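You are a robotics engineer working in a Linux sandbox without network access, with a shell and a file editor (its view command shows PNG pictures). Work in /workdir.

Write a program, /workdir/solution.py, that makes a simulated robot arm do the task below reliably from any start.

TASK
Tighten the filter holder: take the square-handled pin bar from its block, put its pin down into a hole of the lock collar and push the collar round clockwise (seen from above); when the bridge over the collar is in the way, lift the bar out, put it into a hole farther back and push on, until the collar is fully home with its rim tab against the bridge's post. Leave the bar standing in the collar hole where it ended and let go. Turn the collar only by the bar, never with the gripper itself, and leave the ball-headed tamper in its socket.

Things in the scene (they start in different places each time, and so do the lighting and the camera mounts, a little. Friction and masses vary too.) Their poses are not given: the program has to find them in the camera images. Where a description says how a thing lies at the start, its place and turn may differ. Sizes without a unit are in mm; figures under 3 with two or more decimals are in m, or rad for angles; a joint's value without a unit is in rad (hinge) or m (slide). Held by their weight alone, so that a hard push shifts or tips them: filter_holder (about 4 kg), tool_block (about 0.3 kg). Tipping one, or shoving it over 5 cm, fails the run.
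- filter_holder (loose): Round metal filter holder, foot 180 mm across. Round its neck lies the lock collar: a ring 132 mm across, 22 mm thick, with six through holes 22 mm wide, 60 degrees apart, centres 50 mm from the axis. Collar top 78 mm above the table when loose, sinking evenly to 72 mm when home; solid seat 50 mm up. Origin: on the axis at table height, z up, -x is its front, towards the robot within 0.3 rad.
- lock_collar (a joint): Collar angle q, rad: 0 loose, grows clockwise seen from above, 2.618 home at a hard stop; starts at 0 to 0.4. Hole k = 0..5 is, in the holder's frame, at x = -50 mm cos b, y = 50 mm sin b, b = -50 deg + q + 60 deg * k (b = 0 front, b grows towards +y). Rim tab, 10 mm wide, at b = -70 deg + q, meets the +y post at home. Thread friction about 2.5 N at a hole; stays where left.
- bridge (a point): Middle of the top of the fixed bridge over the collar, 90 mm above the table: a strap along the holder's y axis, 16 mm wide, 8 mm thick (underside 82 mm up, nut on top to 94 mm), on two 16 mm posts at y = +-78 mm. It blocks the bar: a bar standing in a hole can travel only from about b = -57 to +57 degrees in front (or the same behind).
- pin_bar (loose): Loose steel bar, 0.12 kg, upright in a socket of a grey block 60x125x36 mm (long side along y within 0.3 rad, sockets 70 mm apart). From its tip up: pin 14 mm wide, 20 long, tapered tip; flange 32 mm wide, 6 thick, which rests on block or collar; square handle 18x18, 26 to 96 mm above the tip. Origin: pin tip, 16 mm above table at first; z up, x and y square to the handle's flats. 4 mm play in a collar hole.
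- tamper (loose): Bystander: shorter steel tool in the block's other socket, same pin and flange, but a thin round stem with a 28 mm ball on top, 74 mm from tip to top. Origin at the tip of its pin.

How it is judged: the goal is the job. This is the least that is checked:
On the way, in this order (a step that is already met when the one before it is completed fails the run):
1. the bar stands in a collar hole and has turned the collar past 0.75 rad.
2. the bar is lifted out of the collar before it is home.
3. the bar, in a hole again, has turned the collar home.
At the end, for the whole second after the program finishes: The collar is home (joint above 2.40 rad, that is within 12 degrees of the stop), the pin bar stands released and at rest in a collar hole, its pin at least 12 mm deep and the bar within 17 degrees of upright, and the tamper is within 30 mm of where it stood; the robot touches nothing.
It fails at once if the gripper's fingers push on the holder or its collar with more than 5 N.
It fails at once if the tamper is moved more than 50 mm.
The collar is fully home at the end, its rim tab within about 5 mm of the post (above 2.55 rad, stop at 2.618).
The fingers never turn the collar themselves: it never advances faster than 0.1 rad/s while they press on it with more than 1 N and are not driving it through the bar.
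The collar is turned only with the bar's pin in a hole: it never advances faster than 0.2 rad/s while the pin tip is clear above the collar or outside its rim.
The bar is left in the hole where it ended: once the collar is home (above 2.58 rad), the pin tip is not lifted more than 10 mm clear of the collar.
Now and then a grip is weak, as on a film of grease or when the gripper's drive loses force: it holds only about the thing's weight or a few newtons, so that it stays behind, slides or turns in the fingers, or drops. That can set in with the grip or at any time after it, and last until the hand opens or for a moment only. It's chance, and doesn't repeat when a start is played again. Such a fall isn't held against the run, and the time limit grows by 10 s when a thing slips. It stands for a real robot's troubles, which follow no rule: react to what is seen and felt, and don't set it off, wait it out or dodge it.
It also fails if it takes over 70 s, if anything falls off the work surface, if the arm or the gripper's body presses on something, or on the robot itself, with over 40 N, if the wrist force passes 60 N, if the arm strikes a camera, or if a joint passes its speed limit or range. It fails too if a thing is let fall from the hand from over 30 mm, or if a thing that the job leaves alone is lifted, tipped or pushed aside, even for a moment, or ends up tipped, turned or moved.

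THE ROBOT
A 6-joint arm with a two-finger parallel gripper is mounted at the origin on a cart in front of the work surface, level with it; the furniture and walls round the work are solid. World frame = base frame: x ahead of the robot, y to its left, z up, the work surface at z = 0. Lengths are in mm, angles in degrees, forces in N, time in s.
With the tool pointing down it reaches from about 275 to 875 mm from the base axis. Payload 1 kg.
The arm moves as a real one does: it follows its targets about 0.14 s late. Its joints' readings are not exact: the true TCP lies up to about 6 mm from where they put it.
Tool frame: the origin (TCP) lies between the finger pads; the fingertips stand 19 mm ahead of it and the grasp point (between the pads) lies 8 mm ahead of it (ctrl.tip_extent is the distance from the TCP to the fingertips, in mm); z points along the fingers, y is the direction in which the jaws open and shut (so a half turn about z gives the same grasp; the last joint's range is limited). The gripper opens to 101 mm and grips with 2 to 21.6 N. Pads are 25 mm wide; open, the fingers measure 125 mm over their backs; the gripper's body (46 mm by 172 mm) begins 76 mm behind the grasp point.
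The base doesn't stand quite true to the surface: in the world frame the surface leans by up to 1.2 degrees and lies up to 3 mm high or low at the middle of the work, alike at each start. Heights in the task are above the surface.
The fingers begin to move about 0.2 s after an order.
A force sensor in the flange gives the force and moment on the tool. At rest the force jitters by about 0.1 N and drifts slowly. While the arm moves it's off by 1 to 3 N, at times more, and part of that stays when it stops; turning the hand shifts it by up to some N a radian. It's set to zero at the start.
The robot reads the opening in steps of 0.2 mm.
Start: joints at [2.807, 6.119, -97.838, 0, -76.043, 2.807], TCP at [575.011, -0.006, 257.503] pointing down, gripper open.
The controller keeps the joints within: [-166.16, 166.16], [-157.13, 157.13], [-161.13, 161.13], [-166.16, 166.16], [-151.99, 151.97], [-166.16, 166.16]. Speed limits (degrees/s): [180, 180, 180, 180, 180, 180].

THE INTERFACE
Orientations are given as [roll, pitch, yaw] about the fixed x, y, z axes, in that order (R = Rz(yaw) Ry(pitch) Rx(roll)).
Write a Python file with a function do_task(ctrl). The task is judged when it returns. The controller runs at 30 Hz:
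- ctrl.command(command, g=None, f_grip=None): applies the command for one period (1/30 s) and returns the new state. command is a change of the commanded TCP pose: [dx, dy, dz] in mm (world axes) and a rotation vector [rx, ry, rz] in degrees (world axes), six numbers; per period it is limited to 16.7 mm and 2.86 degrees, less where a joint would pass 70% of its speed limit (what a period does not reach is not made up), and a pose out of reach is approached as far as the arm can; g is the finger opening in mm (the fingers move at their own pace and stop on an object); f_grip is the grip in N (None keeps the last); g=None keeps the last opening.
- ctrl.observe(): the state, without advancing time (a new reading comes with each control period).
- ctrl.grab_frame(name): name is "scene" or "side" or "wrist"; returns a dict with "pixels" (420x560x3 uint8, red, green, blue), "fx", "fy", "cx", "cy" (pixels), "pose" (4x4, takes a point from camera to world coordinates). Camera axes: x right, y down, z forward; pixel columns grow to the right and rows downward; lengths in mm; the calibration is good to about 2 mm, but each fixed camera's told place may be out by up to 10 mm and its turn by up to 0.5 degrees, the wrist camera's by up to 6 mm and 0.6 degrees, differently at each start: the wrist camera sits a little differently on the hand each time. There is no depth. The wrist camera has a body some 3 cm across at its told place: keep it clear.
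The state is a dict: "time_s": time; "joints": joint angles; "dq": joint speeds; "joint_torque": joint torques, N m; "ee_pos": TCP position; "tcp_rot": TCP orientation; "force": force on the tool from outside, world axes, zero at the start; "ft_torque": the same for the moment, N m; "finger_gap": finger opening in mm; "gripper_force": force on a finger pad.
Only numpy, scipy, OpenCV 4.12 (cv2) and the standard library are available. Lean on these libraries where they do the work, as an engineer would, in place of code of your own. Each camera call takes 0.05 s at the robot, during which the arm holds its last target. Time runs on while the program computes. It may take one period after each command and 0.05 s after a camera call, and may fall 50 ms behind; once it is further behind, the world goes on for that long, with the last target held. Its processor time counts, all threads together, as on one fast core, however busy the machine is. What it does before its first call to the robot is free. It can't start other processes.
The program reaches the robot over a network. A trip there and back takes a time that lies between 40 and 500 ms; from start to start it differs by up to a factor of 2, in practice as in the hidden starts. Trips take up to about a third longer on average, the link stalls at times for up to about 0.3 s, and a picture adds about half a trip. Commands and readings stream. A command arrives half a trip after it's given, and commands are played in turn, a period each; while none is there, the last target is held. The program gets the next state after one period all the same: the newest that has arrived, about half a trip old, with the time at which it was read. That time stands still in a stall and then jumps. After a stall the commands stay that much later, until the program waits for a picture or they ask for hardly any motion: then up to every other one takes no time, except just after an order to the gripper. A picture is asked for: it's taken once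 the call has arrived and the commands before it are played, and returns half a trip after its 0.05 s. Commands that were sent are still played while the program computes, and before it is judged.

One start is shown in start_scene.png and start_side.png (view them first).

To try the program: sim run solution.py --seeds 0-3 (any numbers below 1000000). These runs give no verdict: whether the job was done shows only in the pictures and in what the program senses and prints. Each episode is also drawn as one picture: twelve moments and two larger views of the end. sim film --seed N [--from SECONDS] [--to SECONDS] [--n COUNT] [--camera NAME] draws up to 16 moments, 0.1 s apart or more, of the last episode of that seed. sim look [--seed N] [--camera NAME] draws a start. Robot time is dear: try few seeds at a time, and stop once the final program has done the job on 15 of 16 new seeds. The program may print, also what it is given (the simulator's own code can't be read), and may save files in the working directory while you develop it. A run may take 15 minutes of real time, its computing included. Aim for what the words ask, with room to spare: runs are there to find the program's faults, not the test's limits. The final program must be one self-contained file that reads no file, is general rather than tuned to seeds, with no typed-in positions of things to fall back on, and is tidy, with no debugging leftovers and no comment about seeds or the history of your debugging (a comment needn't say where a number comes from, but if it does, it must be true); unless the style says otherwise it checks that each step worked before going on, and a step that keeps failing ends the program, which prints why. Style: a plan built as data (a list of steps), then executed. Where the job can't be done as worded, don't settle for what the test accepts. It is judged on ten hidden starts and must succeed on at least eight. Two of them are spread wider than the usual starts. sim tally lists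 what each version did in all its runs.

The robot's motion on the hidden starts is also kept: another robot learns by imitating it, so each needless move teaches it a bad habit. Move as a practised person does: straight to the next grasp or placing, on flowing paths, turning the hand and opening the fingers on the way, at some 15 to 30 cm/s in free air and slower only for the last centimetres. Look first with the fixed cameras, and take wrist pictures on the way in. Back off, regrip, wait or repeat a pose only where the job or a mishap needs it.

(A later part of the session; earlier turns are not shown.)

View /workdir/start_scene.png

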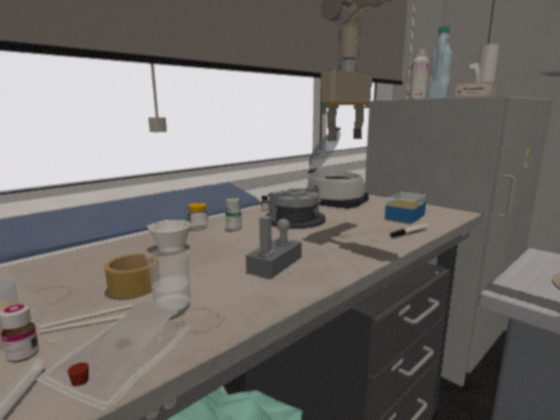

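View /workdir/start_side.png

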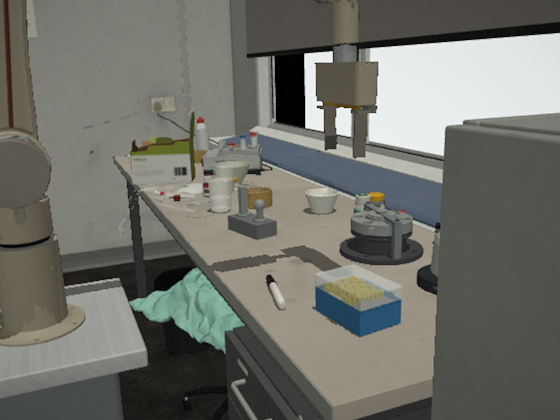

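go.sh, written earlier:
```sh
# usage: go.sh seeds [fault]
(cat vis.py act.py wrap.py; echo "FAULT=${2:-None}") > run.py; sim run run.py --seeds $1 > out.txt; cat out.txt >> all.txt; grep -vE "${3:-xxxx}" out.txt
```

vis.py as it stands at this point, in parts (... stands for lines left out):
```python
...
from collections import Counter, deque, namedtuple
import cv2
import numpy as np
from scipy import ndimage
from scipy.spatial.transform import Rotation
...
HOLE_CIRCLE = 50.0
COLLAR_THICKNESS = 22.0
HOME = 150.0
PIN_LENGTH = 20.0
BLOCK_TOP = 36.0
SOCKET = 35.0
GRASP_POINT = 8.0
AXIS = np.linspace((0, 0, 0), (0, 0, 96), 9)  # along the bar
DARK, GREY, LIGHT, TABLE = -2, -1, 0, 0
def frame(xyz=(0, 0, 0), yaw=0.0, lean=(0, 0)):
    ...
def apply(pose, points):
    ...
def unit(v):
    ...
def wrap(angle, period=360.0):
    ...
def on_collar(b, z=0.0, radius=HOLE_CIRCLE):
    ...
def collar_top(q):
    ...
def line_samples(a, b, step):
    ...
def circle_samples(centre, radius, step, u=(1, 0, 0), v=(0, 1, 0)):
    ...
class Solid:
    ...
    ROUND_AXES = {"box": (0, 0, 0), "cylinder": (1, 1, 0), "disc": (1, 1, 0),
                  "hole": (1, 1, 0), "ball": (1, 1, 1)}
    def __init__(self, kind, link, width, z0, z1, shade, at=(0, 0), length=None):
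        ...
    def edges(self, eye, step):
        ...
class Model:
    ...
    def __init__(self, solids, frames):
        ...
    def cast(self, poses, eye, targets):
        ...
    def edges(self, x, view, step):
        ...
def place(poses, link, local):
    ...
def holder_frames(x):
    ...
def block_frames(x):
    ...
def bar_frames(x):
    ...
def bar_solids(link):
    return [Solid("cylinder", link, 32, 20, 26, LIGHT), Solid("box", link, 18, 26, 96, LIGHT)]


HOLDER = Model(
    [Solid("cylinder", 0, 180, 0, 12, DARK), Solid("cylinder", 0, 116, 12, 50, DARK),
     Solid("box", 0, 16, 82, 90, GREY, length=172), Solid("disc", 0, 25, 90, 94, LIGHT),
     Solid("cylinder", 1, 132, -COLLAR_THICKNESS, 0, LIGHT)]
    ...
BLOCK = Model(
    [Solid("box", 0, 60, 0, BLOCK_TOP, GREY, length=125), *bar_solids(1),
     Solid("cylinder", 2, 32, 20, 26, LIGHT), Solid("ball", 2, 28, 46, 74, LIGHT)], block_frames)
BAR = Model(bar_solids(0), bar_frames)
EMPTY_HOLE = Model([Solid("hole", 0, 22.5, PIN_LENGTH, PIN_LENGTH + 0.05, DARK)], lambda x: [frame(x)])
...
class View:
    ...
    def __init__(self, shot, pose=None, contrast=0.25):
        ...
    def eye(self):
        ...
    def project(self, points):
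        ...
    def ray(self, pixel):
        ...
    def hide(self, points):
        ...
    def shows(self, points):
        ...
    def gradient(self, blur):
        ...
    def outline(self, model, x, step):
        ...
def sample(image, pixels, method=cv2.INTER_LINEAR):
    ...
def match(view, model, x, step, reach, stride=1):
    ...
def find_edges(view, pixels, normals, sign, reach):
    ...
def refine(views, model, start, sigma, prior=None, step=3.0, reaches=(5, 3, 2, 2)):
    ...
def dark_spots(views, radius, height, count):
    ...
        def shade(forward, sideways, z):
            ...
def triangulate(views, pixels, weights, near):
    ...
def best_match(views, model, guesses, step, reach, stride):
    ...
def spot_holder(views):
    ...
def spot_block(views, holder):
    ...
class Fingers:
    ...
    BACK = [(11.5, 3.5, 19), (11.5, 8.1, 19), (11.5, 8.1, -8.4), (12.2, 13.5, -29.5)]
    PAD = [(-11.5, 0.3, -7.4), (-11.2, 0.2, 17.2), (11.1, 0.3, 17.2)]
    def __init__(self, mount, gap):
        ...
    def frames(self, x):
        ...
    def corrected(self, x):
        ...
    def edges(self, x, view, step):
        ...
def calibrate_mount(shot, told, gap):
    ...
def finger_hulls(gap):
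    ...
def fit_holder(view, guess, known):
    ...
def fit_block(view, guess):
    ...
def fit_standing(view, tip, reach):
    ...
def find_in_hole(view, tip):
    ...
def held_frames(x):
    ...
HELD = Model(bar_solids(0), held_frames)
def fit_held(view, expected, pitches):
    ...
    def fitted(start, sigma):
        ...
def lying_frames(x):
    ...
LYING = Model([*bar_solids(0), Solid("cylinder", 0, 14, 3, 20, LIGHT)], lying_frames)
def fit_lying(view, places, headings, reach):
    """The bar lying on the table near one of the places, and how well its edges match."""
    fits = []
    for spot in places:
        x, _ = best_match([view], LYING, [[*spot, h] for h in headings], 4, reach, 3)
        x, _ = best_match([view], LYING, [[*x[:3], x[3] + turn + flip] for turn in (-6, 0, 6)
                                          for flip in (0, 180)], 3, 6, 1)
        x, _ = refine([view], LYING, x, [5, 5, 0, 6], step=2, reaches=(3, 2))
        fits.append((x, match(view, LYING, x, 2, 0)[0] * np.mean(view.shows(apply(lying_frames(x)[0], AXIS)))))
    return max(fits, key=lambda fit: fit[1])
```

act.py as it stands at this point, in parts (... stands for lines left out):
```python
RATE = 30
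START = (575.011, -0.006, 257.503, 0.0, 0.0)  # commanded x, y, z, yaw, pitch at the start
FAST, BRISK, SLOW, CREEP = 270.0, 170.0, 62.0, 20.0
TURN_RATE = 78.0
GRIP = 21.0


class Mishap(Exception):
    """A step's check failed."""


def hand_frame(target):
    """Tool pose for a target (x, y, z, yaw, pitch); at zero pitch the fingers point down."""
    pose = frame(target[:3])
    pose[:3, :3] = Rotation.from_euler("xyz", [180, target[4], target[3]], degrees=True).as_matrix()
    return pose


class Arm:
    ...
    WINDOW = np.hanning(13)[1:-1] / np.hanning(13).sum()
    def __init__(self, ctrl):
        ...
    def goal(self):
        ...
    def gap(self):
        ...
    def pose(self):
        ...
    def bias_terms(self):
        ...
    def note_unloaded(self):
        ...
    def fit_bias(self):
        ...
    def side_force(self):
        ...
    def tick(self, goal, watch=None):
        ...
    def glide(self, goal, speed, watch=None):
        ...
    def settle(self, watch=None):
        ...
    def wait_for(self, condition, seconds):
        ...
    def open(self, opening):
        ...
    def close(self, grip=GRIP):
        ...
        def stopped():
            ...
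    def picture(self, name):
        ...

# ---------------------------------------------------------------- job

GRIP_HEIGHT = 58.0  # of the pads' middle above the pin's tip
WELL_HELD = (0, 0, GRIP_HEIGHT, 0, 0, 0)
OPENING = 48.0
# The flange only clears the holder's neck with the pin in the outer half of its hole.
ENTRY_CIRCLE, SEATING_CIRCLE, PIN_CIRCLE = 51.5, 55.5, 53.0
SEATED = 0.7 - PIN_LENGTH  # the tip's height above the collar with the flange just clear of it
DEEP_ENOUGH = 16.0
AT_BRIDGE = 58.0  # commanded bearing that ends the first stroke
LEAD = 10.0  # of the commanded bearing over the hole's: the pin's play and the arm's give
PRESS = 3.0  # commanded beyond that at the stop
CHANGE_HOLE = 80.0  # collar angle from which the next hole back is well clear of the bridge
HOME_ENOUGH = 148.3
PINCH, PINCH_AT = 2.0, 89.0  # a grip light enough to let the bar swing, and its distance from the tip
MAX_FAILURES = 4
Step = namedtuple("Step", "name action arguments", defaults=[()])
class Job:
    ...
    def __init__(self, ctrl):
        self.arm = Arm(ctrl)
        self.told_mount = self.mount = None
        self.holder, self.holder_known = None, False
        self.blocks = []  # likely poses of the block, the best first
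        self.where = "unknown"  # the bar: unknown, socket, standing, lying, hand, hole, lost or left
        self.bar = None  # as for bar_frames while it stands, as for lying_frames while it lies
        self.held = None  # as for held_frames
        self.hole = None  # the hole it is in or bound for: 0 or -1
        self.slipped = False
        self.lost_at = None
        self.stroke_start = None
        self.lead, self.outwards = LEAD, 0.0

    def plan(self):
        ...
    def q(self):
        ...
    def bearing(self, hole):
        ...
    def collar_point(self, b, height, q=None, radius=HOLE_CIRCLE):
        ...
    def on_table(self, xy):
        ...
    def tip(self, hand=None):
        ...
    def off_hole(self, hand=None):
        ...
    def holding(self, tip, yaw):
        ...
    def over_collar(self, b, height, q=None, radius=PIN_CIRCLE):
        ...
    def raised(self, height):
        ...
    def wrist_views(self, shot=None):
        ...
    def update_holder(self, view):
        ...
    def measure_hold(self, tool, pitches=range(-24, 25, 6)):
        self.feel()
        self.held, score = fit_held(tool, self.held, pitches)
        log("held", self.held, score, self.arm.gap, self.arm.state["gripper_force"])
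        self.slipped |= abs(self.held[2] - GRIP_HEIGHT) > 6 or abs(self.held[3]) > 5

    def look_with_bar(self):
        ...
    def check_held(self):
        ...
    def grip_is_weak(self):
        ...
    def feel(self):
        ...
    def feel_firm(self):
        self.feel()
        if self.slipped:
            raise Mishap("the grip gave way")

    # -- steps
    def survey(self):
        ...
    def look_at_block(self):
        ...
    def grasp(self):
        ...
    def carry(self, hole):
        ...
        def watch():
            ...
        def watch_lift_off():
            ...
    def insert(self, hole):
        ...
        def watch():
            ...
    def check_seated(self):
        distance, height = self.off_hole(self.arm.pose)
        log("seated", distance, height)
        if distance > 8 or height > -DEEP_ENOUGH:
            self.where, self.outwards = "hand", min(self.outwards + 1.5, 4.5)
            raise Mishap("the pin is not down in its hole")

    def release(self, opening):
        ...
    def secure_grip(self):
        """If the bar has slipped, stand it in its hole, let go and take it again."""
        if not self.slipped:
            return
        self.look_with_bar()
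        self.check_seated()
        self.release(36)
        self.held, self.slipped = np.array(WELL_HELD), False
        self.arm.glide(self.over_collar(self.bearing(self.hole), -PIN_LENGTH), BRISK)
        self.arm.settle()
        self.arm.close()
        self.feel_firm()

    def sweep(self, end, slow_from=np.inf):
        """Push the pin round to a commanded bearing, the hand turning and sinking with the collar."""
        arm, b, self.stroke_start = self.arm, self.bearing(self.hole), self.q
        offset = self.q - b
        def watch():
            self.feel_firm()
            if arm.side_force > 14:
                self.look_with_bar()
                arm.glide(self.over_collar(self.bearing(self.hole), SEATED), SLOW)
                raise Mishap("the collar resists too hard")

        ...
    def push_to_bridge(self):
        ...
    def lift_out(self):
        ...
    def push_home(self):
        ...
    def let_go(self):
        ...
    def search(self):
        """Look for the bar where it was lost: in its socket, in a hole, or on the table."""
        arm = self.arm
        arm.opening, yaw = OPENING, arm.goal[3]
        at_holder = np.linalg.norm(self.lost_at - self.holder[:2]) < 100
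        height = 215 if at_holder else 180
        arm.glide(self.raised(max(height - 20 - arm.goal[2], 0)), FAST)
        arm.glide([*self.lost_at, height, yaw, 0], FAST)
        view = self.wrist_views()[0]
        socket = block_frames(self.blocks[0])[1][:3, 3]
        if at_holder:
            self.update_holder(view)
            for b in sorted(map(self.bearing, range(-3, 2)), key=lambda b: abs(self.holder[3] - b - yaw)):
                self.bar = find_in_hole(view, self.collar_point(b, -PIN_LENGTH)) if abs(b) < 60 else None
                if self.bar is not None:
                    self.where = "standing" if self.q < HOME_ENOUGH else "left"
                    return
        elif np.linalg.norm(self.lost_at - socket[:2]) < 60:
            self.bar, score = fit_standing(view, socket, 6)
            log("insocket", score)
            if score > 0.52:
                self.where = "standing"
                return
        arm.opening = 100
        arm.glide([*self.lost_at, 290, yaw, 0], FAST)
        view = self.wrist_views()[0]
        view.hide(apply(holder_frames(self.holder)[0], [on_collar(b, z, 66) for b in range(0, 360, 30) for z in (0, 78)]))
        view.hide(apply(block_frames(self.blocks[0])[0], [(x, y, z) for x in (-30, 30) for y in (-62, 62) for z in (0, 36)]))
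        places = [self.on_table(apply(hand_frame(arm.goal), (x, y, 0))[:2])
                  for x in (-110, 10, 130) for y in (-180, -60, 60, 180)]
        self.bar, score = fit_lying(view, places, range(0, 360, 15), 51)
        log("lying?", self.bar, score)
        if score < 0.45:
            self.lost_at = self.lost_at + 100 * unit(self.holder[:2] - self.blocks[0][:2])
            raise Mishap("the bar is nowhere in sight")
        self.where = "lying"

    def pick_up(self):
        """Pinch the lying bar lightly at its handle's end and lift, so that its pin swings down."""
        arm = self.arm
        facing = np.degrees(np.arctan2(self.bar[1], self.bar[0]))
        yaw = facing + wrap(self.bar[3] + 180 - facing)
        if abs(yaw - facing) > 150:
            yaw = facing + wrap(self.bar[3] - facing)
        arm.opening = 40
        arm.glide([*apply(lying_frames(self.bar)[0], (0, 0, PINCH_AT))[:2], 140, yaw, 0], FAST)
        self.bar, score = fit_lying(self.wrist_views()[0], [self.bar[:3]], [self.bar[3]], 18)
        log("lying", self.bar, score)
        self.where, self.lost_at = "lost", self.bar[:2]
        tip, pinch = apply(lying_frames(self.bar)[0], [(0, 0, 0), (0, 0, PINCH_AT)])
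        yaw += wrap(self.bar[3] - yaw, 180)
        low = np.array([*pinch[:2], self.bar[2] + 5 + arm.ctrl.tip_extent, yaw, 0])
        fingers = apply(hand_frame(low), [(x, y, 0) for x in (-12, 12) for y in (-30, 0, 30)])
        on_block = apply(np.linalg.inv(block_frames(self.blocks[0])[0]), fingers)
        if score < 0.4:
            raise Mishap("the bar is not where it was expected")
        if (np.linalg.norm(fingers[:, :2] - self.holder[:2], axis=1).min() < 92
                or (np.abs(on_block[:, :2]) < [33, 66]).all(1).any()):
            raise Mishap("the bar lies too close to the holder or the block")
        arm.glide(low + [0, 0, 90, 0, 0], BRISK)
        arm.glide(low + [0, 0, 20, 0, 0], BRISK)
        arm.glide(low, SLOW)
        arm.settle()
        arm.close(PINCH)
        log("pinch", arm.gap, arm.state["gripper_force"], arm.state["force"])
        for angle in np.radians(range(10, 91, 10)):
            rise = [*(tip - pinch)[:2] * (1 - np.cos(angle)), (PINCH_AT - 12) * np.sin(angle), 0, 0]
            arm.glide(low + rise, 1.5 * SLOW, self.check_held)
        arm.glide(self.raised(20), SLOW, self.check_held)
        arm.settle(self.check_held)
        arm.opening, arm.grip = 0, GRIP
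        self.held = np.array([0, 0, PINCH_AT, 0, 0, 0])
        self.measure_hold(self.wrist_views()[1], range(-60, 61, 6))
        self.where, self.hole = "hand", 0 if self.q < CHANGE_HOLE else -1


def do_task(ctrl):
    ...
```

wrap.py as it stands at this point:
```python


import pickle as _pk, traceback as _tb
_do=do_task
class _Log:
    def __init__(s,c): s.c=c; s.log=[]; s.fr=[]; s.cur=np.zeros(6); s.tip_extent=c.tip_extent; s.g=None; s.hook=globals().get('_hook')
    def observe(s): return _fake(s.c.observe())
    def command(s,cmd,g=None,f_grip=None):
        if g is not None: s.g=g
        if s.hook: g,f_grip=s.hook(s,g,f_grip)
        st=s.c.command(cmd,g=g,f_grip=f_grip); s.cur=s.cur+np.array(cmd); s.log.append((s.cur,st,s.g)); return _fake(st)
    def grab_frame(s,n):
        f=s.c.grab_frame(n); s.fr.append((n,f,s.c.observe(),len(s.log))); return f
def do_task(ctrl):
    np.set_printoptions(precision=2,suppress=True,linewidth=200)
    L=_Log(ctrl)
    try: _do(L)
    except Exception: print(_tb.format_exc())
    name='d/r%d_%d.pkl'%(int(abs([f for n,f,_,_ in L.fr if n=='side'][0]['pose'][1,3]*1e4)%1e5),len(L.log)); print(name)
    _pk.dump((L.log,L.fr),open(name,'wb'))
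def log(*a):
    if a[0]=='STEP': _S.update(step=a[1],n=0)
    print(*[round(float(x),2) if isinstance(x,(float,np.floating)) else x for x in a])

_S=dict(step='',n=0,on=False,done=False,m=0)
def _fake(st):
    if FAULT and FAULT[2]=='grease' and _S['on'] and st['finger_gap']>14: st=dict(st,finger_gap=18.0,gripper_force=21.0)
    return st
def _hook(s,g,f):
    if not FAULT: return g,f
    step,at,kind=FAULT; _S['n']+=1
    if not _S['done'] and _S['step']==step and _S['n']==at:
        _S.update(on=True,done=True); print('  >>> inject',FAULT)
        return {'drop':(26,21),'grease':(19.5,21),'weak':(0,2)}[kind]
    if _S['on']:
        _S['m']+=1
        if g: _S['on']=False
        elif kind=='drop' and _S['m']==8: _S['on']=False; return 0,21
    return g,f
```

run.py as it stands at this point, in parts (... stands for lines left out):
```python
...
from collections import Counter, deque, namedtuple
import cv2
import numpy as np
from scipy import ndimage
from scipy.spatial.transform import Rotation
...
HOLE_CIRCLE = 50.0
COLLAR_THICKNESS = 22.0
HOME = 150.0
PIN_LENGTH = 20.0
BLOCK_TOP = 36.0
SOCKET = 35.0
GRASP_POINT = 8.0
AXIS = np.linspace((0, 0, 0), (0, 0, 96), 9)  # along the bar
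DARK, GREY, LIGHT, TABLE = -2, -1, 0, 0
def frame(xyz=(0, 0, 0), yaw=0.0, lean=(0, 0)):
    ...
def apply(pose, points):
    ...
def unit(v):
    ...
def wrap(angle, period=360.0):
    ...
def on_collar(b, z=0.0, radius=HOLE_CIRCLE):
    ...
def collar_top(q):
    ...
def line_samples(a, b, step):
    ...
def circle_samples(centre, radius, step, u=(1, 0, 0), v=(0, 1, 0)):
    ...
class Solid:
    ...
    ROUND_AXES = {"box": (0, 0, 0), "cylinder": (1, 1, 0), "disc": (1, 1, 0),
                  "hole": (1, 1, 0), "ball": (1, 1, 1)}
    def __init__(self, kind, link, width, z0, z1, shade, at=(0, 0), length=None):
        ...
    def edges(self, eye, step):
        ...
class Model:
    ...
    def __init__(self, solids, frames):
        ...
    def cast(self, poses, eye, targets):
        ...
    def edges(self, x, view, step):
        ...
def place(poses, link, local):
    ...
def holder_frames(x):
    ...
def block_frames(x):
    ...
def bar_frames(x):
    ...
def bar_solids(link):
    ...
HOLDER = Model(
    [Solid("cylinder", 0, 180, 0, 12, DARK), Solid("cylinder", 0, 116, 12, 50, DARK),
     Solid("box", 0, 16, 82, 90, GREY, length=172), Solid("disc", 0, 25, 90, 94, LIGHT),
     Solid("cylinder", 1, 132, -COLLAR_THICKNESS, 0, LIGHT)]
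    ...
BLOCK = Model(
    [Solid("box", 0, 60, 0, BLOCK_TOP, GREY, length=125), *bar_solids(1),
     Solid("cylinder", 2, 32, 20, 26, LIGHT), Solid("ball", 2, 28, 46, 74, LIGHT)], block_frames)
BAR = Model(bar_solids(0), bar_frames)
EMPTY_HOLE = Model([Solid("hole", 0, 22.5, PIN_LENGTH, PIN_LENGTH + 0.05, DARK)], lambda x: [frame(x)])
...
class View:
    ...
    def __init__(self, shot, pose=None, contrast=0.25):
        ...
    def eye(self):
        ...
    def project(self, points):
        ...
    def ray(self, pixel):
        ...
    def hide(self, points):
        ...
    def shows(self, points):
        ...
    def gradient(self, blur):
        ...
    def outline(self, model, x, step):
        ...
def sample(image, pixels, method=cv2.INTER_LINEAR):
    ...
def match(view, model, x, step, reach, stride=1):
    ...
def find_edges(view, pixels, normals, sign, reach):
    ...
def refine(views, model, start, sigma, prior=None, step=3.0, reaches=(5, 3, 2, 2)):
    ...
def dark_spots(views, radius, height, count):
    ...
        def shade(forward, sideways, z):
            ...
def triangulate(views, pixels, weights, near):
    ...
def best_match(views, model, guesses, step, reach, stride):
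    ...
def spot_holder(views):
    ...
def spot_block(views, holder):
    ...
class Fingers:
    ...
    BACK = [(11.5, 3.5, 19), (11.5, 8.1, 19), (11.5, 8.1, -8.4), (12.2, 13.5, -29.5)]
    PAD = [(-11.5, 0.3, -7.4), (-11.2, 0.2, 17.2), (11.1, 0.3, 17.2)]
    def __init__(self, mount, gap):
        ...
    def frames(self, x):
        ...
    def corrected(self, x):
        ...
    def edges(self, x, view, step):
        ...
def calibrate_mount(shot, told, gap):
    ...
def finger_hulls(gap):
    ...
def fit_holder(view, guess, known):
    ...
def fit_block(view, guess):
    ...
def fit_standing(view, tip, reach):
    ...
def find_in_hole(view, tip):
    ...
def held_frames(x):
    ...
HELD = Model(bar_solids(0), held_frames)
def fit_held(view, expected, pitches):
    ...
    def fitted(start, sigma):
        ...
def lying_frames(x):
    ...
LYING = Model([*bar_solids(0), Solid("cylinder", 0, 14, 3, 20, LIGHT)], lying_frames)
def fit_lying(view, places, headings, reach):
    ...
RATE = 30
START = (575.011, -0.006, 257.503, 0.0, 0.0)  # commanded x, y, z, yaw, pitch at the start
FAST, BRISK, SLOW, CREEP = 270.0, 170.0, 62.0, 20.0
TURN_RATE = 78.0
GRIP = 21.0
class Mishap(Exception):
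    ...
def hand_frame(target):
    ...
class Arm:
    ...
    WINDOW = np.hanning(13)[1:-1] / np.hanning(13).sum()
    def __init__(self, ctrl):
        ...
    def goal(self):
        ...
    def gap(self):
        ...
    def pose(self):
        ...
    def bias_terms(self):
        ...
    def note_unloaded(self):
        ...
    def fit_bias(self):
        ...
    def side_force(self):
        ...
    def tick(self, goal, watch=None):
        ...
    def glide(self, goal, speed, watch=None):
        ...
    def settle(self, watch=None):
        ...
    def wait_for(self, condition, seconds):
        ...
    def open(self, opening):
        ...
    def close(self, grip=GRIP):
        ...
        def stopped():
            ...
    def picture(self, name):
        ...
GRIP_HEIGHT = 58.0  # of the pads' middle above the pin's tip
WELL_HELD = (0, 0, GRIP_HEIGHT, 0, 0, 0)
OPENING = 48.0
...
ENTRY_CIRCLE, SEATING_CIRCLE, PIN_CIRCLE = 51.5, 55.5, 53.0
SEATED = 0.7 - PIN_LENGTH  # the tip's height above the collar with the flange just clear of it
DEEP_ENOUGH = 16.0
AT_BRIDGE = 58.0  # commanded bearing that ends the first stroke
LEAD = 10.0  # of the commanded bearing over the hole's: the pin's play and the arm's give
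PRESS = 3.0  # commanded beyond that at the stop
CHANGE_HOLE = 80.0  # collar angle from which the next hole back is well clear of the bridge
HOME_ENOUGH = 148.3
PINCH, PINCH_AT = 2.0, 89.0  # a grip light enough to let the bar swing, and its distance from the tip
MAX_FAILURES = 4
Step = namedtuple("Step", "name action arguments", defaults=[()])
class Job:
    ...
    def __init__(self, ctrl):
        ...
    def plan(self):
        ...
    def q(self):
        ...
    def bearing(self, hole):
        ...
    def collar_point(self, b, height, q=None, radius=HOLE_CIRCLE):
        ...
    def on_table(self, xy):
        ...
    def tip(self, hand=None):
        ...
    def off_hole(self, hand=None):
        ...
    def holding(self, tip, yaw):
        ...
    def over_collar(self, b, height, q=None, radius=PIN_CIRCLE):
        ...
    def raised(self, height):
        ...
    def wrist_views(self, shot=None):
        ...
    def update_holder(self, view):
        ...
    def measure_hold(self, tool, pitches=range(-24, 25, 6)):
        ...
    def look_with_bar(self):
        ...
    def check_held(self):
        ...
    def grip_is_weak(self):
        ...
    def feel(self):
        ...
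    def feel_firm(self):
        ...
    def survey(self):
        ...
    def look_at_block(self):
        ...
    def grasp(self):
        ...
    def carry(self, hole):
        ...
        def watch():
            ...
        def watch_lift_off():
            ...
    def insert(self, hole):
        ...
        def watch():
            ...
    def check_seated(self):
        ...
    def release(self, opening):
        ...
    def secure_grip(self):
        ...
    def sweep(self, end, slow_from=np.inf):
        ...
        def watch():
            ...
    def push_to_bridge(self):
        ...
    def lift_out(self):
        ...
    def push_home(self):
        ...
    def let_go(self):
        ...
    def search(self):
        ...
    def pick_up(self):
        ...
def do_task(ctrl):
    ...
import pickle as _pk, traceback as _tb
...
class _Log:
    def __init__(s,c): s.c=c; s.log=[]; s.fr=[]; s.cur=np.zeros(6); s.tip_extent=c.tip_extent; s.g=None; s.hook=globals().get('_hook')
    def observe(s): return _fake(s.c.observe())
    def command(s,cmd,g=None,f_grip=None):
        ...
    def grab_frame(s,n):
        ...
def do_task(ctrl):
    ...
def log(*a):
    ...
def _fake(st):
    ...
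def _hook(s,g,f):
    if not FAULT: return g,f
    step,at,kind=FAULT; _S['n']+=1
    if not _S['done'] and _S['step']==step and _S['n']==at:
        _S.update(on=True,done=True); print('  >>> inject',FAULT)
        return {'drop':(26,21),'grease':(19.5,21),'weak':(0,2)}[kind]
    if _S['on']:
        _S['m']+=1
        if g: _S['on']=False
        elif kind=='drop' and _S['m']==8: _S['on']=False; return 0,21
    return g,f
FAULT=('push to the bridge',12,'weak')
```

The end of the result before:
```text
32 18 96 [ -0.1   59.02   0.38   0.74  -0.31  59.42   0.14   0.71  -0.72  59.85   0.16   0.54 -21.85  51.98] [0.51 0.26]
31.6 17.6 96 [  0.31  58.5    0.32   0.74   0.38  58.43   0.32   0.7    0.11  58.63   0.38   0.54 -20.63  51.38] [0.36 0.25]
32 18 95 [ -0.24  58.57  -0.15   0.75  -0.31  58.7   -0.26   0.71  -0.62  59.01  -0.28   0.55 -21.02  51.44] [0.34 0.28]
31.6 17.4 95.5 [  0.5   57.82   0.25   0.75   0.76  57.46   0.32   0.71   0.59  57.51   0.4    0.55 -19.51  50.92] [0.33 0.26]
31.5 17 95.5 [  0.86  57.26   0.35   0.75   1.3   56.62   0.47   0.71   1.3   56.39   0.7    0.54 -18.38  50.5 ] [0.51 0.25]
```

```bash
cd /workdir; python3 - <<'E'
s=open('vis.py').read()
s=s.replace('''    return [Solid("cylinder", link, 32, 20, 26, LIGHT), Solid("box", link, 18, 26, 96, LIGHT)]''','''    """Flange and handle, a little under size, as their edges show in pictures."""
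    return [Solid("cylinder", link, 31.6, 20, 26, LIGHT), Solid("box", link, 17.6, 26, 95.7, LIGHT)]''')
s=s.replace('''    """The bar lying on the table near one of the places, and how well its edges match."""''','''    """Poses of a bar lying on the table near the places and how well they match, the best first."""''')
s=s.replace("    return max(fits, key=lambda fit: fit[1])\n","    return sorted(fits, key=lambda fit: -fit[1])\n")
s=s.replace("headings], 4, reach, 3)","headings], 4, reach, 2)")
open('vis.py','w').write(s)
s=open('act.py').read()
s=s.replace("51.5, 55.5, 53.0","51.3, 55.0, 52.5")
s=s.replace("if distance > 8 or height","if distance > 13 or height")
s=s.replace('''            self.feel_firm()
            if arm.side_force > 14:
                self.look_with_bar()
                arm.glide(self.over_collar(self.bearing(self.hole), SEATED), SLOW)
                raise Mishap("the collar resists too hard")
''','''            self.feel()
            if self.slipped or arm.side_force > 14:
                self.update_holder(self.wrist_views()[0])
                arm.glide(self.over_collar(self.bearing(self.hole), SEATED), SLOW)
                raise Mishap("the grip gave way" if self.slipped else "the collar resists too hard")
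''')
a=s.index('        arm.opening = 100\n'); b=s.index('    def pick_up')
s=s[:a]+'''        arm.opening = 100
        arm.glide([*self.lost_at, 250, yaw, 0], FAST)
        view = self.wrist_views()[0]
        view.hide(apply(holder_frames(self.holder)[0],
                        [on_collar(b, z, 66) for b in range(0, 360, 30) for z in (0, 78)]))
        view.hide(apply(block_frames(self.blocks[0])[0],
                        [(x, y, z) for x in (-30, 30) for y in (-62, 62) for z in (0, 36)]))
        places = [self.on_table(self.lost_at + (x, y)) for x in (-100, 0, 100) for y in (-100, 0, 100)]
        fits = fit_lying(view, places, range(0, 360, 15), 46)
        log("lying?", [(x, round(s, 2)) for x, s in fits])
        self.fallen = [x for x, score in fits if score > 0.3 and 300 < np.linalg.norm(x[:2]) < 780]
        if not self.fallen:
            raise Hopeless("the bar is nowhere in sight")
        self.where = "lying"

'''+s[b:]
a=s.index('        facing = np.degrees'); b=s.index('        arm.glide(low + [0, 0, 90')
s=s[:a]+'''        if not self.fallen:
            raise Hopeless("no bar lies on the open table")
        bar = self.fallen[0]
        self.fallen = [x for x in self.fallen if np.linalg.norm(x[:2] - bar[:2]) > 20]
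        facing = np.degrees(np.arctan2(bar[1], bar[0]))
        arm.opening = 64
        arm.glide([*bar[:2], 150, arm.goal[3], 0], FAST)
        bar, score = fit_lying(self.wrist_views()[0], [bar[:3]], bar[3] + np.array([-12, 0, 12]), 24)[0]
        log("lying", bar, score)
        if score < 0.42:
            raise Mishap("what lay there is not the bar")
        tip, pinch = apply(lying_frames(bar)[0], [(0, 0, 0), (0, 0, PINCH_AT)])
        yaw = facing + wrap(bar[3] + 180 - facing)
        if abs(yaw - facing) > 150:
            yaw = facing + wrap(bar[3] - facing)
        low = np.array([*pinch[:2], bar[2] + 5 + arm.ctrl.tip_extent, yaw, 0])
        fingers = apply(hand_frame(low), [(x, y, 0) for x in (-12, 12) for y in (-27, 0, 27)])
        on_block = apply(np.linalg.inv(block_frames(self.blocks[0])[0]), fingers)
        if (np.linalg.norm(fingers[:, :2] - self.holder[:2], axis=1).min() < 92
                or (np.abs(on_block[:, :2]) < [33, 66]).all(1).any()):
            raise Hopeless("the bar lies too close to the holder or the block to be gripped")
        arm.opening = 36
'''+s[b:]
s=s.replace('''def hand_frame(target)''','''class Hopeless(Exception):
    """The job cannot go on."""


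def hand_frame(target)''')
s=s.replace("        self.lost_at = None\n","        self.lost_at, self.fallen = None, []  # where it was lost; likely poses, as for lying_frames\n")
s=s.replace("as for bar_frames while it stands, as for lying_frames while it lies","as for bar_frames, while it stands free")
a=s.index('def do_task')
s=s[:a]+'''def execute(steps, failures):
    """Run the steps in order, up to the first that fails."""
    for step in steps:
        try:
            log("STEP", step.name, step.action.__self__.arm.state["time_s"])
            step.action(*step.arguments)
        except Mishap as mishap:
            print(f"{step.name}: {mishap}")
            failures[step.name] += 1
            if failures[step.name] >= MAX_FAILURES:
                raise Hopeless(f"the step '{step.name}' keeps failing") from mishap
            return


def do_task(ctrl):
    job, failures = Job(ctrl), Counter()
    try:
        while job.where != "left":
            execute(job.plan(), failures)
    except Hopeless as reason:
        print(f"Giving up: {reason}.")
        job.arm.settle()
    else:
        print(f"The collar is home at {job.q:.1f} degrees and the bar stands in it.")
'''
open('act.py','w').write(s)
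s=open('wrap.py').read()
s=s.replace("except Exception: print","except BaseException: print")
open('wrap.py','w').write(s)
E
sh go.sh 5 "('carry it over a hole',22,'drop')"; sh go.sh 7 "('push to the bridge',12,'weak')"
```

```text
seed 5: ran (32.37 s, 3.01 s of it while the program computed)
  peaks (forces smoothed over 0.04 s; joint_speed as a share of its limit): {'wrist_N': 6.04, 'joint_speed': 0.44}
  printed:
    STEP find the holder and the block 0.0
    survey 0.98 [674.68 200.59   0.   -10.    12.     0.     0.  ] 0.48 [506.53 424.81   0.   -25.     1.  ] [  80.38   -3.47 -129.93]
    holder [670.65 192.46  -1.09  -7.28  11.29   0.47  -0.39] 0.75
    STEP look at the bar 0.76
    block [504.89 417.06  -3.65 -23.71   1.  ] 0.73 [517.98 449.51  12.35 -29.02  -0.34   0.69] 0.96
    STEP take the bar 3.61
    grasp 17.98 20.99 [ 2.16  0.05 -0.04]
    STEP carry it over a hole 5.47
      >>> inject ('carry it over a hole', 22, 'drop')
    carry it over a hole: the bar left the fingers
    STEP find the bar again 6.95
    lying? [(array([548.91, 306.78,  -0.76, 277.39]), np.float64(0.52)), (array([709.52, 423.9 ,   0.74, 316.38]), np.float64(0.25)), (array([591.53, 204.37,  -1.58, 429.14]), np.float64(0.17)), (array([687.59, 229.53,  -0.89,  65.36]), np.float64(0.13)), (array([667.28, 252.26,  -0.08, 216.46]), np.float64(0.1)), (array([517.52, 402.89,   0.06,  33.53]), np.float64(0.06)), (array([502.76, 373.58,  -1.44, 240.66]), np.float64(0.06)), (array([493.25, 440.09,  -0.62,  81.  ]), np.float64(0.0)), (array([479.91, 159.24,  -2.26, 129.56]), np.float64(-0.0))]
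    STEP pick the fallen bar up 9.0
    lying [546.58 302.36  -0.76 278.66] 0.55
    pinch 17.98 2.0 [-2.01 -5.71  0.47]
    held [ -3.66  -0.21  93.93 -17.09   0.56   0.21] 0.86 17.98 2.0
    STEP carry it over a hole 16.61
    held [ -4.33  -0.24  94.77 -17.01   0.91   0.07] 0.81 17.82 21.0
    holder [670.   189.62  -0.74  -7.32  11.24  -0.26   0.16] 0.7
    STEP put the pin in 18.69
    STEP make sure of the grip 19.85
    held [ -4.66  -0.3   95.08 -17.99   0.83   0.03] 0.76 17.82 21.0
    holder [670.1  189.59  -0.61  -7.18  11.38  -0.3    0.27] 0.65
    seated 2.25 -17.72
    STEP push to the bridge 22.32
    STEP make sure of the grip 24.08
    STEP lift the bar out 24.08
    held [-0.1  -0.17 59.49  0.48 -1.78  0.47] 0.88 17.98 20.96
    holder [671.27 190.68  -0.9   -7.17  99.31  -0.12   0.12] 0.72
    STEP put the pin in farther back 25.07
    STEP make sure of the grip 26.86
    STEP push home 26.86
    held [-0.17 -0.04 59.7   0.35 -2.19  0.49] 0.67 17.98 21.0
    holder [671.36 190.78  -0.98  -7.19 149.98   0.09  -0.02] 0.7
    home 8.69 5.35 [-0.65 -4.43  1.67] [-2.96 -3.56 -1.05]
    seated 5.33 -20.56
    STEP let go 28.68
    seated 5.33 -20.56
    holder [671.45 191.14  -1.8   -7.18 150.05   0.06  -0.15] 0.69
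    inhole 0.79 0.38
    END 150.05 [637.93 231.76  50.09  39.47   0.16  -0.54]
    The collar is home at 150.0 degrees and the bar stands in it.
    d/r76079_726.pkl
seed 5 drawn, picture: /workdir/pics/film_42_5.png
1 run
seed 7: ran (22.82 s, 1.32 s of it while the program computed)
  peaks (forces smoothed over 0.04 s; joint_speed as a share of its limit): {'wrist_N': 6.06, 'joint_speed': 0.44}
  printed:
    STEP find the holder and the block 0.0
    survey 0.89 [548.09 217.62   0.   -10.    12.     0.     0.  ] 0.45 [371.1 249.6  -0.   10.   -1. ] [  80.13   -3.5  -128.79]
    holder [550.82 211.74  -2.08  -9.33  17.9    0.12   0.28] 0.72
    STEP look at the bar 1.07
    block [376.43 249.75  -3.46   8.78  -1.  ] 0.76 [381.04 215.01  12.53   2.13  -0.8    0.33] 0.94
    STEP take the bar 3.42
    grasp 17.82 20.97 [-0.51  0.15  0.51]
    STEP carry it over a hole 5.38
    held [ 0.34 -0.05 58.13  0.58  0.22  0.05] 0.76 17.82 20.97
    holder [552.59 209.33  -1.63  -9.06  18.16  -0.76   0.5 ] 0.79
    STEP put the pin in 7.1
    STEP make sure of the grip 8.26
    STEP push to the bridge 8.26
      >>> inject ('push to the bridge', 12, 'weak')
    holder [552.92 210.    -1.21  -8.95  39.31  -0.58   0.57] 0.71
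    push to the bridge: the grip gave way
    STEP make sure of the grip 9.84
    held [ 0.67 -0.14 57.85 -0.41  1.11  0.23] 0.67 17.98 1.99
    holder [552.79 209.85  -1.29  -8.95  46.2   -0.6    0.55] 0.76
    seated 3.53 -20.75
    STEP push to the bridge 12.91
    STEP make sure of the grip 14.16
    STEP lift the bar out 14.16
    held [ 1.17 -0.08 59.17  0.32 -0.37  0.12] 0.65 17.98 20.98
    holder [553.57 210.52  -1.22  -9.04  98.98  -0.34   0.45] 0.73
    STEP put the pin in farther back 15.22
    STEP make sure of the grip 17.03
    STEP push home 17.03
    held [ 1.08 -0.07 59.39  0.13 -0.33  0.04] 0.53 17.98 21.02
    holder [553.81 210.66  -1.43  -9.08 150.07  -0.1    0.3 ] 0.67
    home 9.02 4.96 [-3.95 -7.61  2.05] [-3.44 -3.67 -1.67]
    seated 4.79 -21.16
    STEP let go 18.82
    seated 4.79 -21.16
    holder [553.55 210.92  -2.1   -9.01 150.05  -0.05   0.17] 0.69
    inhole 0.62 0.14
    END 150.05 [521.57 251.52  49.93  39.7   -0.37  -0.24]
    The collar is home at 150.0 degrees and the bar stands in it.
    d/r84877_486.pkl
seed 7 drawn, picture: /workdir/pics/film_43_7.png
1 run
```

```bash
cd /workdir; F="survey|holder \[|block \[|drawn|1 run|printed|STEP make"; sh go.sh 20 "('carry it over a hole',1,'grease')" "$F"; sh go.sh 21 "('take the bar',48,'weak')" "$F"; sh go.sh 22-23 "('put the pin in farther back',10,'drop')" "$F"; sh go.sh 24 "('carry it over a hole',30,'drop')" "$F";  sh go.sh 25 "('put the pin in farther back',4,'weak')" "$F"
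```

```text
seed 20: ran (22.4 s, 2.71 s of it while the program computed)
  peaks (forces smoothed over 0.04 s; joint_speed as a share of its limit): {'wrist_N': 1.96, 'joint_speed': 0.27}
    STEP find the holder and the block 0.0
    STEP look at the bar 0.82
    STEP take the bar 3.74
    grasp 18.15 20.95 [-3.36 -1.14  0.71]
    STEP carry it over a hole 5.67
      >>> inject ('carry it over a hole', 1, 'grease')
    held [ -2.12  -0.36  72.05 -24.27  -0.08   0.83] 0.17 18.0 21.0
    STEP put the pin in 8.18
    held [ 0.07 -0.05 94.59 -9.77  0.32  0.15] 0.2 18.0 21.0
    seated 26.43 -38.42
    make sure of the grip: the pin is not down in its hole
    STEP put the pin in 9.84
    held [  0.65   0.15 101.96 -10.93   0.05  -0.54] 0.29 18.0 21.0
    seated 5.25 -27.02
    make sure of the grip: the bar left the fingers
    STEP find the bar again 14.24
    inhole 0.24 0.99
    inhole 0.28 1.0
    lying? [(array([397.04, -49.21,   2.85, 255.7 ]), np.float64(0.41)), (array([699.79,  13.25,   1.64,  54.59]), np.float64(0.3)), (array([517.18, 194.57,  -0.1 , 410.91]), np.float64(0.27)), (array([585.21,  62.81,   0.77, 265.3 ]), np.float64(0.16)), (array([577.01,  50.66,   2.24, 278.  ]), np.float64(0.14)), (array([597.05, 167.31,  -1.32, 250.51]), np.float64(0.1)), (array([575.58, 166.74,  -0.71,  88.27]), np.float64(0.09)), (array([365.75,  75.65,   1.37, 364.21]), np.float64(0.04)), (array([590.15,  94.92,   0.16, 279.  ]), np.float64(0.0))]
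    STEP pick the fallen bar up 16.23
    lying [395.61 -59.74   2.85 255.64] 0.39
    pick the fallen bar up: what lay there is not the bar
    STEP pick the fallen bar up 19.17
    lying [706.8    9.71   1.64  61.75] 0.37
    pick the fallen bar up: what lay there is not the bar
    STEP pick the fallen bar up 20.98
    Giving up: no bar lies on the open table.
    d/r48822_437.pkl
seed 21: ran (20.94 s, 1.21 s of it while the program computed)
  peaks (forces smoothed over 0.04 s; joint_speed as a share of its limit): {'wrist_N': 6.01, 'joint_speed': 0.44}
    STEP find the holder and the block 0.0
    STEP look at the bar 0.62
    STEP take the bar 3.25
      >>> inject ('take the bar', 48, 'weak')
    grasp 18.15 1.52 [0.45 0.45 0.52]
    STEP carry it over a hole 5.09
    carry it over a hole: the grip gave way
    STEP take the bar 5.98
    grasp 17.98 20.96 [ 0.58 -0.09  0.27]
    STEP carry it over a hole 7.21
    held [ 0.03 -0.05 59.09  0.35  0.72  0.03] 0.86 17.98 20.96
    STEP put the pin in 9.58
    STEP push to the bridge 10.7
    STEP lift the bar out 12.59
    held [-0.34 -0.01 59.62  0.12  1.78 -0.26] 0.83 17.98 20.96
    STEP put the pin in farther back 13.74
    STEP push home 15.53
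    held [-0.67  0.06 60.02  0.01  2.16 -0.56] 0.71 17.98 20.98
    home 8.58 5.1 [-4.47 -4.7   2.02] [-4.01 -3.03 -1.5 ]
    seated 4.71 -21.71
    STEP let go 17.2
    seated 4.71 -21.71
    inhole 0.76 0.2
    END 150.04 [610.4  148.48  51.92  33.09   0.35  -0.34]
    The collar is home at 150.0 degrees and the bar stands in it.
    d/r93247_482.pkl
seed 22: ran (23.22 s, 1.52 s of it while the program computed)
  peaks (forces smoothed over 0.04 s; joint_speed as a share of its limit): {'wrist_N': 32.19, 'joint_speed': 0.48}
    STEP find the holder and the block 0.0
    STEP look at the bar 0.82
    STEP take the bar 3.37
    grasp 17.98 20.95 [-0.04  0.6   0.76]
    STEP carry it over a hole 5.22
    held [-0.14 -0.08 58.21 -0.05  0.18  0.07] 0.88 17.98 20.95
    STEP put the pin in 7.65
    STEP push to the bridge 8.79
    STEP lift the bar out 10.74
    held [ 0.23 -0.08 57.82 -0.09 -0.21  0.07] 0.8 17.98 20.95
    STEP put the pin in farther back 11.75
      >>> inject ('put the pin in farther back', 10, 'drop')
    held [ 0.65 -0.34 73.93 -1.25  1.3   0.36] 0.88 17.98 20.9
    put the pin in farther back: the pin did not enter the hole
    STEP put the pin in 14.3
    held [ 0.88 -0.4  73.63 -1.37  0.99  0.36] 0.84 17.98 20.9
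    seated 2.66 -17.43
    STEP push home 17.47
    held [-0.3   0.03 59.03  0.1  -0.97  0.04] 0.68 17.98 21.01
    home 10.09 6.66 [-3.64 -3.87  4.18] [-2.33 -5.36 -0.1 ]
    seated 4.91 -20.61
    STEP let go 19.31
    seated 4.91 -20.61
    inhole 0.79 0.21
    END 150.01 [585.49 119.31  51.67 -34.15  -0.36   0.34]
    The collar is home at 150.0 degrees and the bar stands in it.
    d/r16751_507.pkl
seed 23: stopped at 90.00 s: out of time (90.0 s, 11.04 s of it while the program computed)
  peaks (forces smoothed over 0.04 s; joint_speed as a share of its limit): {'wrist_N': 23.27, 'joint_speed': 0.67}
    STEP find the holder and the block 0.0
    STEP look at the bar 0.92
    STEP take the bar 3.17
    grasp 18.15 20.99 [-0.12 -0.9   0.66]
    STEP carry it over a hole 5.04
    held [-0.16  0.09 58.15  0.56 -1.72 -0.06] 0.74 18.15 20.99
    STEP put the pin in 7.06
    STEP push to the bridge 8.24
    STEP lift the bar out 9.93
    held [-0.45  0.05 58.77  0.31 -1.57  0.12] 0.84 18.15 20.99
    STEP put the pin in farther back 11.05
      >>> inject ('put the pin in farther back', 10, 'drop')
    held [  0.32   0.05 102.37  11.7   -0.79  -0.45] 0.65 17.82 21.0
    put the pin in farther back: the pin did not enter the hole
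    STEP put the pin in 13.62
    held [  0.47   0.21 100.12  11.24   0.24  -0.75] 0.61 17.82 21.0
    seated 3.84 -16.72
    make sure of the grip: the bar left the fingers
    STEP find the bar again 18.09
    inhole 0.42 1.0
    inhole 0.37 1.0
    lying? [(array([526.94,  75.72,   2.9 , 173.78]), np.float64(0.34)), (array([635.28, -18.94,   2.6 , 351.08]), np.float64(0.29)), (array([630.07, 128.06,  -0.25, 433.68]), np.float64(0.17)), (array([606.44,  27.2 ,   3.47, 260.02]), np.float64(0.09)), (array([610.52, 128.05,   0.61, 434.85]), np.float64(0.09)), (array([418.81, -90.85,   4.33,  39.  ]), np.float64(0.0)), (array([419.1 , 241.5 ,   1.48, 294.  ]), np.float64(0.0)), (array([597.97,  64.93,   2.04, 159.  ]), np.float64(0.0)), (array([649.16,  98.82,   1.17, 309.  ]), np.float64(0.0))]
    STEP pick the fallen bar up 20.18
    lying [535.13  73.95   2.9  172.62] 0.48
    pinch 17.98 2.0 [-0.2 -0.7  0.5]
    held [ 0.66  0.3  90.94 24.62 -0.48 -0.87] 0.46 17.98 2.0
    STEP carry it over a hole 27.33
    held [ 0.49  0.08 91.01 24.94 -1.05 -0.19] 0.54 17.82 21.0
    STEP put the pin in 28.98
    held [ 0.55 -0.15 91.25 24.43 -1.65  0.27] 0.69 17.82 21.0
    seated 3.84 -18.99
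    make sure of the grip: the bar left the fingers
    STEP find the bar again 33.34
    inhole 0.31 1.0
    inhole 0.4 1.0
    lying? [(array([522.09,  76.69,   0.92, 171.85]), np.float64(0.6)), (array([433.97, -67.4 ,   2.31, 382.65]), np.float64(0.36)), (array([651.34, 125.73,  -0.05, 435.42]), np.float64(0.19)), (array([650.77, 126.19,  -0.26, 435.1 ]), np.float64(0.18)), (array([644.83,  12.29,   2.72,  82.38]), np.float64(0.09)), (array([638.4 ,  22.64,   2.51, 251.88]), np.float64(0.09)), (array([426.29, 236.49,  -0.46, 309.  ]), np.float64(0.0)), (array([618.94,  49.99,   1.13, 144.  ]), np.float64(0.0)), (array([648.41,  86.69,   1.33,  54.  ]), np.float64(0.0))]
    STEP pick the fallen bar up 35.42
    lying [522.56  76.59   0.92 171.8 ] 0.64
    pinch 17.98 2.0 [ 0.31 -1.1   0.44]
    held [ 1.41 -0.13 46.35 40.68  1.77 -0.27] 0.49 17.82 1.99
    STEP carry it over a hole 43.18
    carry it over a hole: the bar left the fingers
    STEP find the bar again 44.79
    inhole 0.38 1.0
    inhole 0.39 1.0
    lying? [(array([456.36, 121.34,  -0.19, 335.03]), np.float64(0.76)), (array([457.41, 121.17,   1.34, 335.33]), np.float64(0.75)), (array([727.41,   6.58,   2.93, 228.94]), np.float64(0.33)), (array([651.68, 125.89,  -0.14, 433.91]), np.float64(0.18)), (array([647.16, 127.07,  -0.16, 435.33]), np.float64(0.09)), (array([639.37,  22.45,   2.9 , 252.5 ]), np.float64(0.09)), (array([442.89, -84.65,   2.88,  44.79]), np.float64(0.05)), (array([643.23,  93.34,   1.37, 129.  ]), np.float64(0.0)), (array([674.46,  39.54,   1.39,  39.  ]), np.float64(0.0))]
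    STEP pick the fallen bar up 47.17
    lying [456.3  121.47  -0.19 335.58] 0.67
    pinch 17.98 2.0 [-14.71  -0.5    0.66]
    pick the fallen bar up: the bar left the fingers
    STEP find the bar again 55.03
    lying? [(array([456.46, 121.13,   0.62, 336.83]), np.float64(0.57)), (array([638.51, -12.03,   2.18, 326.12]), np.float64(0.53)), (array([394.74, -53.64,   2.13, 258.51]), np.float64(0.47)), (array([353.98, 114.77,   0.6 ,  16.08]), np.float64(0.44)), (array([350.49, 167.92,  -0.93,  16.18]), np.float64(0.39)), (array([406.6 ,  -5.77,   2.16, 259.76]), np.float64(0.38)), (array([485.69, 208.28,  -0.91, 196.99]), np.float64(0.25)), (array([600.58, 251.36,  -0.88, 186.89]), np.float64(0.04)), (array([643.24, 112.26,   0.65,   9.  ]), np.float64(0.0))]
    STEP pick the fallen bar up 57.26
    lying [455.69 121.81   0.62 336.79] 0.62
    pinch 17.98 2.0 [-14.33  -0.89   0.25]
    held [ 0.22  0.03 99.81 35.06  0.3  -0.09] 0.66 17.98 2.0
    STEP carry it over a hole 64.86
    held [ -4.04  -0.02 109.21 -13.06   2.91   0.18] 0.68 17.82 21.0
    STEP put the pin in 68.34
    held [ -3.77   0.21 111.98 -11.74  -0.59  -0.35] 0.68 17.82 21.0
    seated 9.9 -22.16
    make sure of the grip: the bar left the fingers
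    STEP find the bar again 73.17
    inhole 0.39 1.0
    inhole 0.41 1.0
    lying? [(array([520.47,  62.61,   1.88, 200.82]), np.float64(0.42)), (array([651.24, 125.85,  -0.43, 434.66]), np.float64(0.18)), (array([641.66, 128.24,  -0.02, 430.17]), np.float64(0.11)), (array([632.79,  23.55,   2.97, 260.  ]), np.float64(0.09)), (array([646.96,  18.98,   2.56,  82.37]), np.float64(0.04)), (array([459.62, -92.81,   3.38,  39.  ]), np.float64(0.0)), (array([433.01, 223.96,   0.39, 309.  ]), np.float64(0.0)), (array([617.75,  51.24,   1.47, 144.  ]), np.float64(0.0)), (array([666.  ,  47.62,   1.06,  24.  ]), np.float64(0.0))]
    STEP pick the fallen bar up 75.26
    lying [515.07  60.27   1.88 200.43] 0.47
    pinch 18.32 1.97 [-1.72  2.57  0.2 ]
    held [  0.05  -0.1  103.54   5.42   0.36   0.03] 0.73 17.98 2.0
    STEP carry it over a hole 82.58
    held [ -0.59  -0.04 105.51   5.78   0.03  -0.44] 0.68 17.82 21.0
    STEP put the pin in 84.22
    held [ -1.06  -0.13 107.25   5.8   -1.27  -0.27] 0.64 17.82 21.0
    seated 8.08 -20.28
    STEP push home 88.09
    held [ 2.29  0.14 61.24 -0.07 -0.47 -0.25] 0.58 17.98 20.91
    home 9.31 5.76 [-7.67 -8.98  5.38] [-5.01 -1.79  0.57]
    seated 5.64 -22.78
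    STEP let go 89.9
    seated 5.64 -22.78
    Traceback (most recent call last):
      File "/workdir/run.py", line 1110, in do_task
        try: _do(L)
             ~~~^^^
      File "/workdir/run.py", line 1088, in do_task
        execute(job.plan(), failures)
        ~~~~~~~^^^^^^^^^^^^^^^^^^^^^^
      File "/workdir/run.py", line 1075, in execute
        step.action(*step.arguments)
        ~~~~~~~~~~~^^^^^^^^^^^^^^^^^
      File "/workdir/run.py", line 979, in let_go
        self.release(40)
        ~~~~~~~~~~~~^^^^
      File "/workdir/run.py", line 915, in release
        self.arm.glide(self.over_collar(self.bearing(self.hole) + 1, -PIN_LENGTH), SLOW)
        ~~~~~~~~~~~~~~^^^^^^^^^^^^^^^^^^^^^^^^^^^^^^^^^^^^^^^^^^^^^^^^^^^^^^^^^^^^^^^^^^
      File "/workdir/run.py", line 609, in glide
        self.tick(start + change * i / count, watch)
        ~~~~~~~~~^^^^^^^^^^^^^^^^^^^^^^^^^^^^^^^^^^^
      File "/workdir/run.py", line 598, in tick
        self.state = self.ctrl.command([*(target - self.sent)[:3], *turn.as_rotvec(degrees=True)],
                     ~~~~~~~~~~~~~~~~~^^^^^^^^^^^^^^^^^^^^^^^^^^^^^^^^^^^^^^^^^^^^^^^^^^^^^^^^^^^^
      File "/workdir/run.py", line 1104, in command
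        st=s.c.command(cmd,g=g,f_grip=f_grip); s.cur=s.cur+np.array(cmd); s.log.append((s.cur,st,s.g)); return _fake(st)
    Over: ended
    
    d/r49139_1953.pkl
2 run
seed 24: ran (33.77 s, 3.22 s of it while the program computed)
  peaks (forces smoothed over 0.04 s; joint_speed as a share of its limit): {'wrist_N': 7.35, 'joint_speed': 0.46}
    STEP find the holder and the block 0.0
    STEP look at the bar 0.83
    STEP take the bar 3.08
    grasp 17.82 20.97 [-0.2   0.66  0.54]
    STEP carry it over a hole 5.0
      >>> inject ('carry it over a hole', 30, 'drop')
    carry it over a hole: the bar left the fingers
    STEP find the bar again 6.76
    inhole 0.57 1.0
    inhole 0.37 0.99
    lying? [(array([400.87, 132.77,  -0.88, 231.88]), np.float64(0.58)), (array([401.17, 132.89,  -0.09, 232.17]), np.float64(0.57)), (array([444.02,  80.25,  -0.49, 134.32]), np.float64(0.33)), (array([412.49,  -1.08,   0.69, 248.62]), np.float64(0.3)), (array([541.25,  50.81,  -0.9 , 345.74]), np.float64(0.15)), (array([526.49, 171.25,  -1.68, 346.02]), np.float64(0.01)), (array([504.72, -35.29,   0.29, 174.  ]), np.float64(0.0)), (array([492.87, 213.52,  -1.28, 264.  ]), np.float64(0.0)), (array([569.76, -35.28,  -0.11,  69.  ]), np.float64(0.0))]
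    STEP pick the fallen bar up 9.02
    lying [400.47 133.72  -0.88 231.87] 0.67
    pinch 17.98 1.99 [ 0.4  -2.58  0.13]
    held [-0.1  -0.07 89.2  -1.94  1.02  0.23] 0.73 17.98 2.0
    STEP carry it over a hole 16.21
    held [-0.62 -0.16 89.91 -2.14  1.03  0.37] 0.86 17.82 21.0
    STEP put the pin in 18.32
    held [-0.87 -0.19 90.06 -3.21  1.11  0.54] 0.77 17.82 21.01
    seated 2.11 -14.84
    make sure of the grip: the pin is not down in its hole
    STEP put the pin in 19.76
    held [-1.17 -0.06 90.69 -5.08  1.44  0.21] 0.68 17.82 21.01
    seated 3.17 -16.31
    STEP push to the bridge 23.36
    STEP lift the bar out 25.15
    held [ 0.67 -0.12 60.54  0.64 -0.69  0.37] 0.86 17.82 20.94
    STEP put the pin in farther back 26.19
    STEP push home 27.98
    held [ 0.99  0.   60.04  0.3  -1.1   0.31] 0.71 17.98 20.99
    home 9.59 5.63 [-1.16 -2.67 -1.39] [-3.85 -3.84 -2.09]
    seated 5.27 -21.16
    STEP let go 29.89
    seated 5.27 -21.16
    inhole 0.72 0.17
    END 150.0 [500.53  23.06  51.68 -43.99   0.68  -0.32]
    The collar is home at 150.0 degrees and the bar stands in it.
    d/r42921_735.pkl
seed 25: ran (21.62 s, 1.32 s of it while the program computed)
  peaks (forces smoothed over 0.04 s; joint_speed as a share of its limit): {'wrist_N': 6.91, 'joint_speed': 0.46}
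    STEP find the holder and the block 0.0
    STEP look at the bar 0.81
    STEP take the bar 3.43
    grasp 17.98 20.95 [-0.13  0.    0.92]
    STEP carry it over a hole 5.32
    held [ 0.35 -0.01 58.55  0.62  1.03  0.02] 0.66 17.98 20.95
    STEP put the pin in 7.94
    STEP push to the bridge 9.08
    STEP lift the bar out 10.77
    held [-0.07 -0.14 59.24  0.42  0.77  0.3 ] 0.65 17.98 20.94
    STEP put the pin in farther back 11.9
      >>> inject ('put the pin in farther back', 4, 'weak')
    held [ 0.96 -0.03 60.25  0.61  0.92  0.04] 0.54 17.98 2.0
    seated 1.37 -16.8
    STEP push home 16.06
    held [-0.85  0.12 59.37  0.21 -0.66 -0.18] 0.54 17.98 21.03
    home 9.42 3.85 [-3.59 -4.56  3.24] [-2.87 -4.89 -0.57]
    seated 4.74 -21.3
    STEP let go 17.79
    seated 4.74 -21.3
    inhole 0.77 0.15
    END 150.06 [553.51  71.11  52.8   41.17   0.34  -0.34]
    The collar is home at 150.1 degrees and the bar stands in it.
    d/r1437_478.pkl
```

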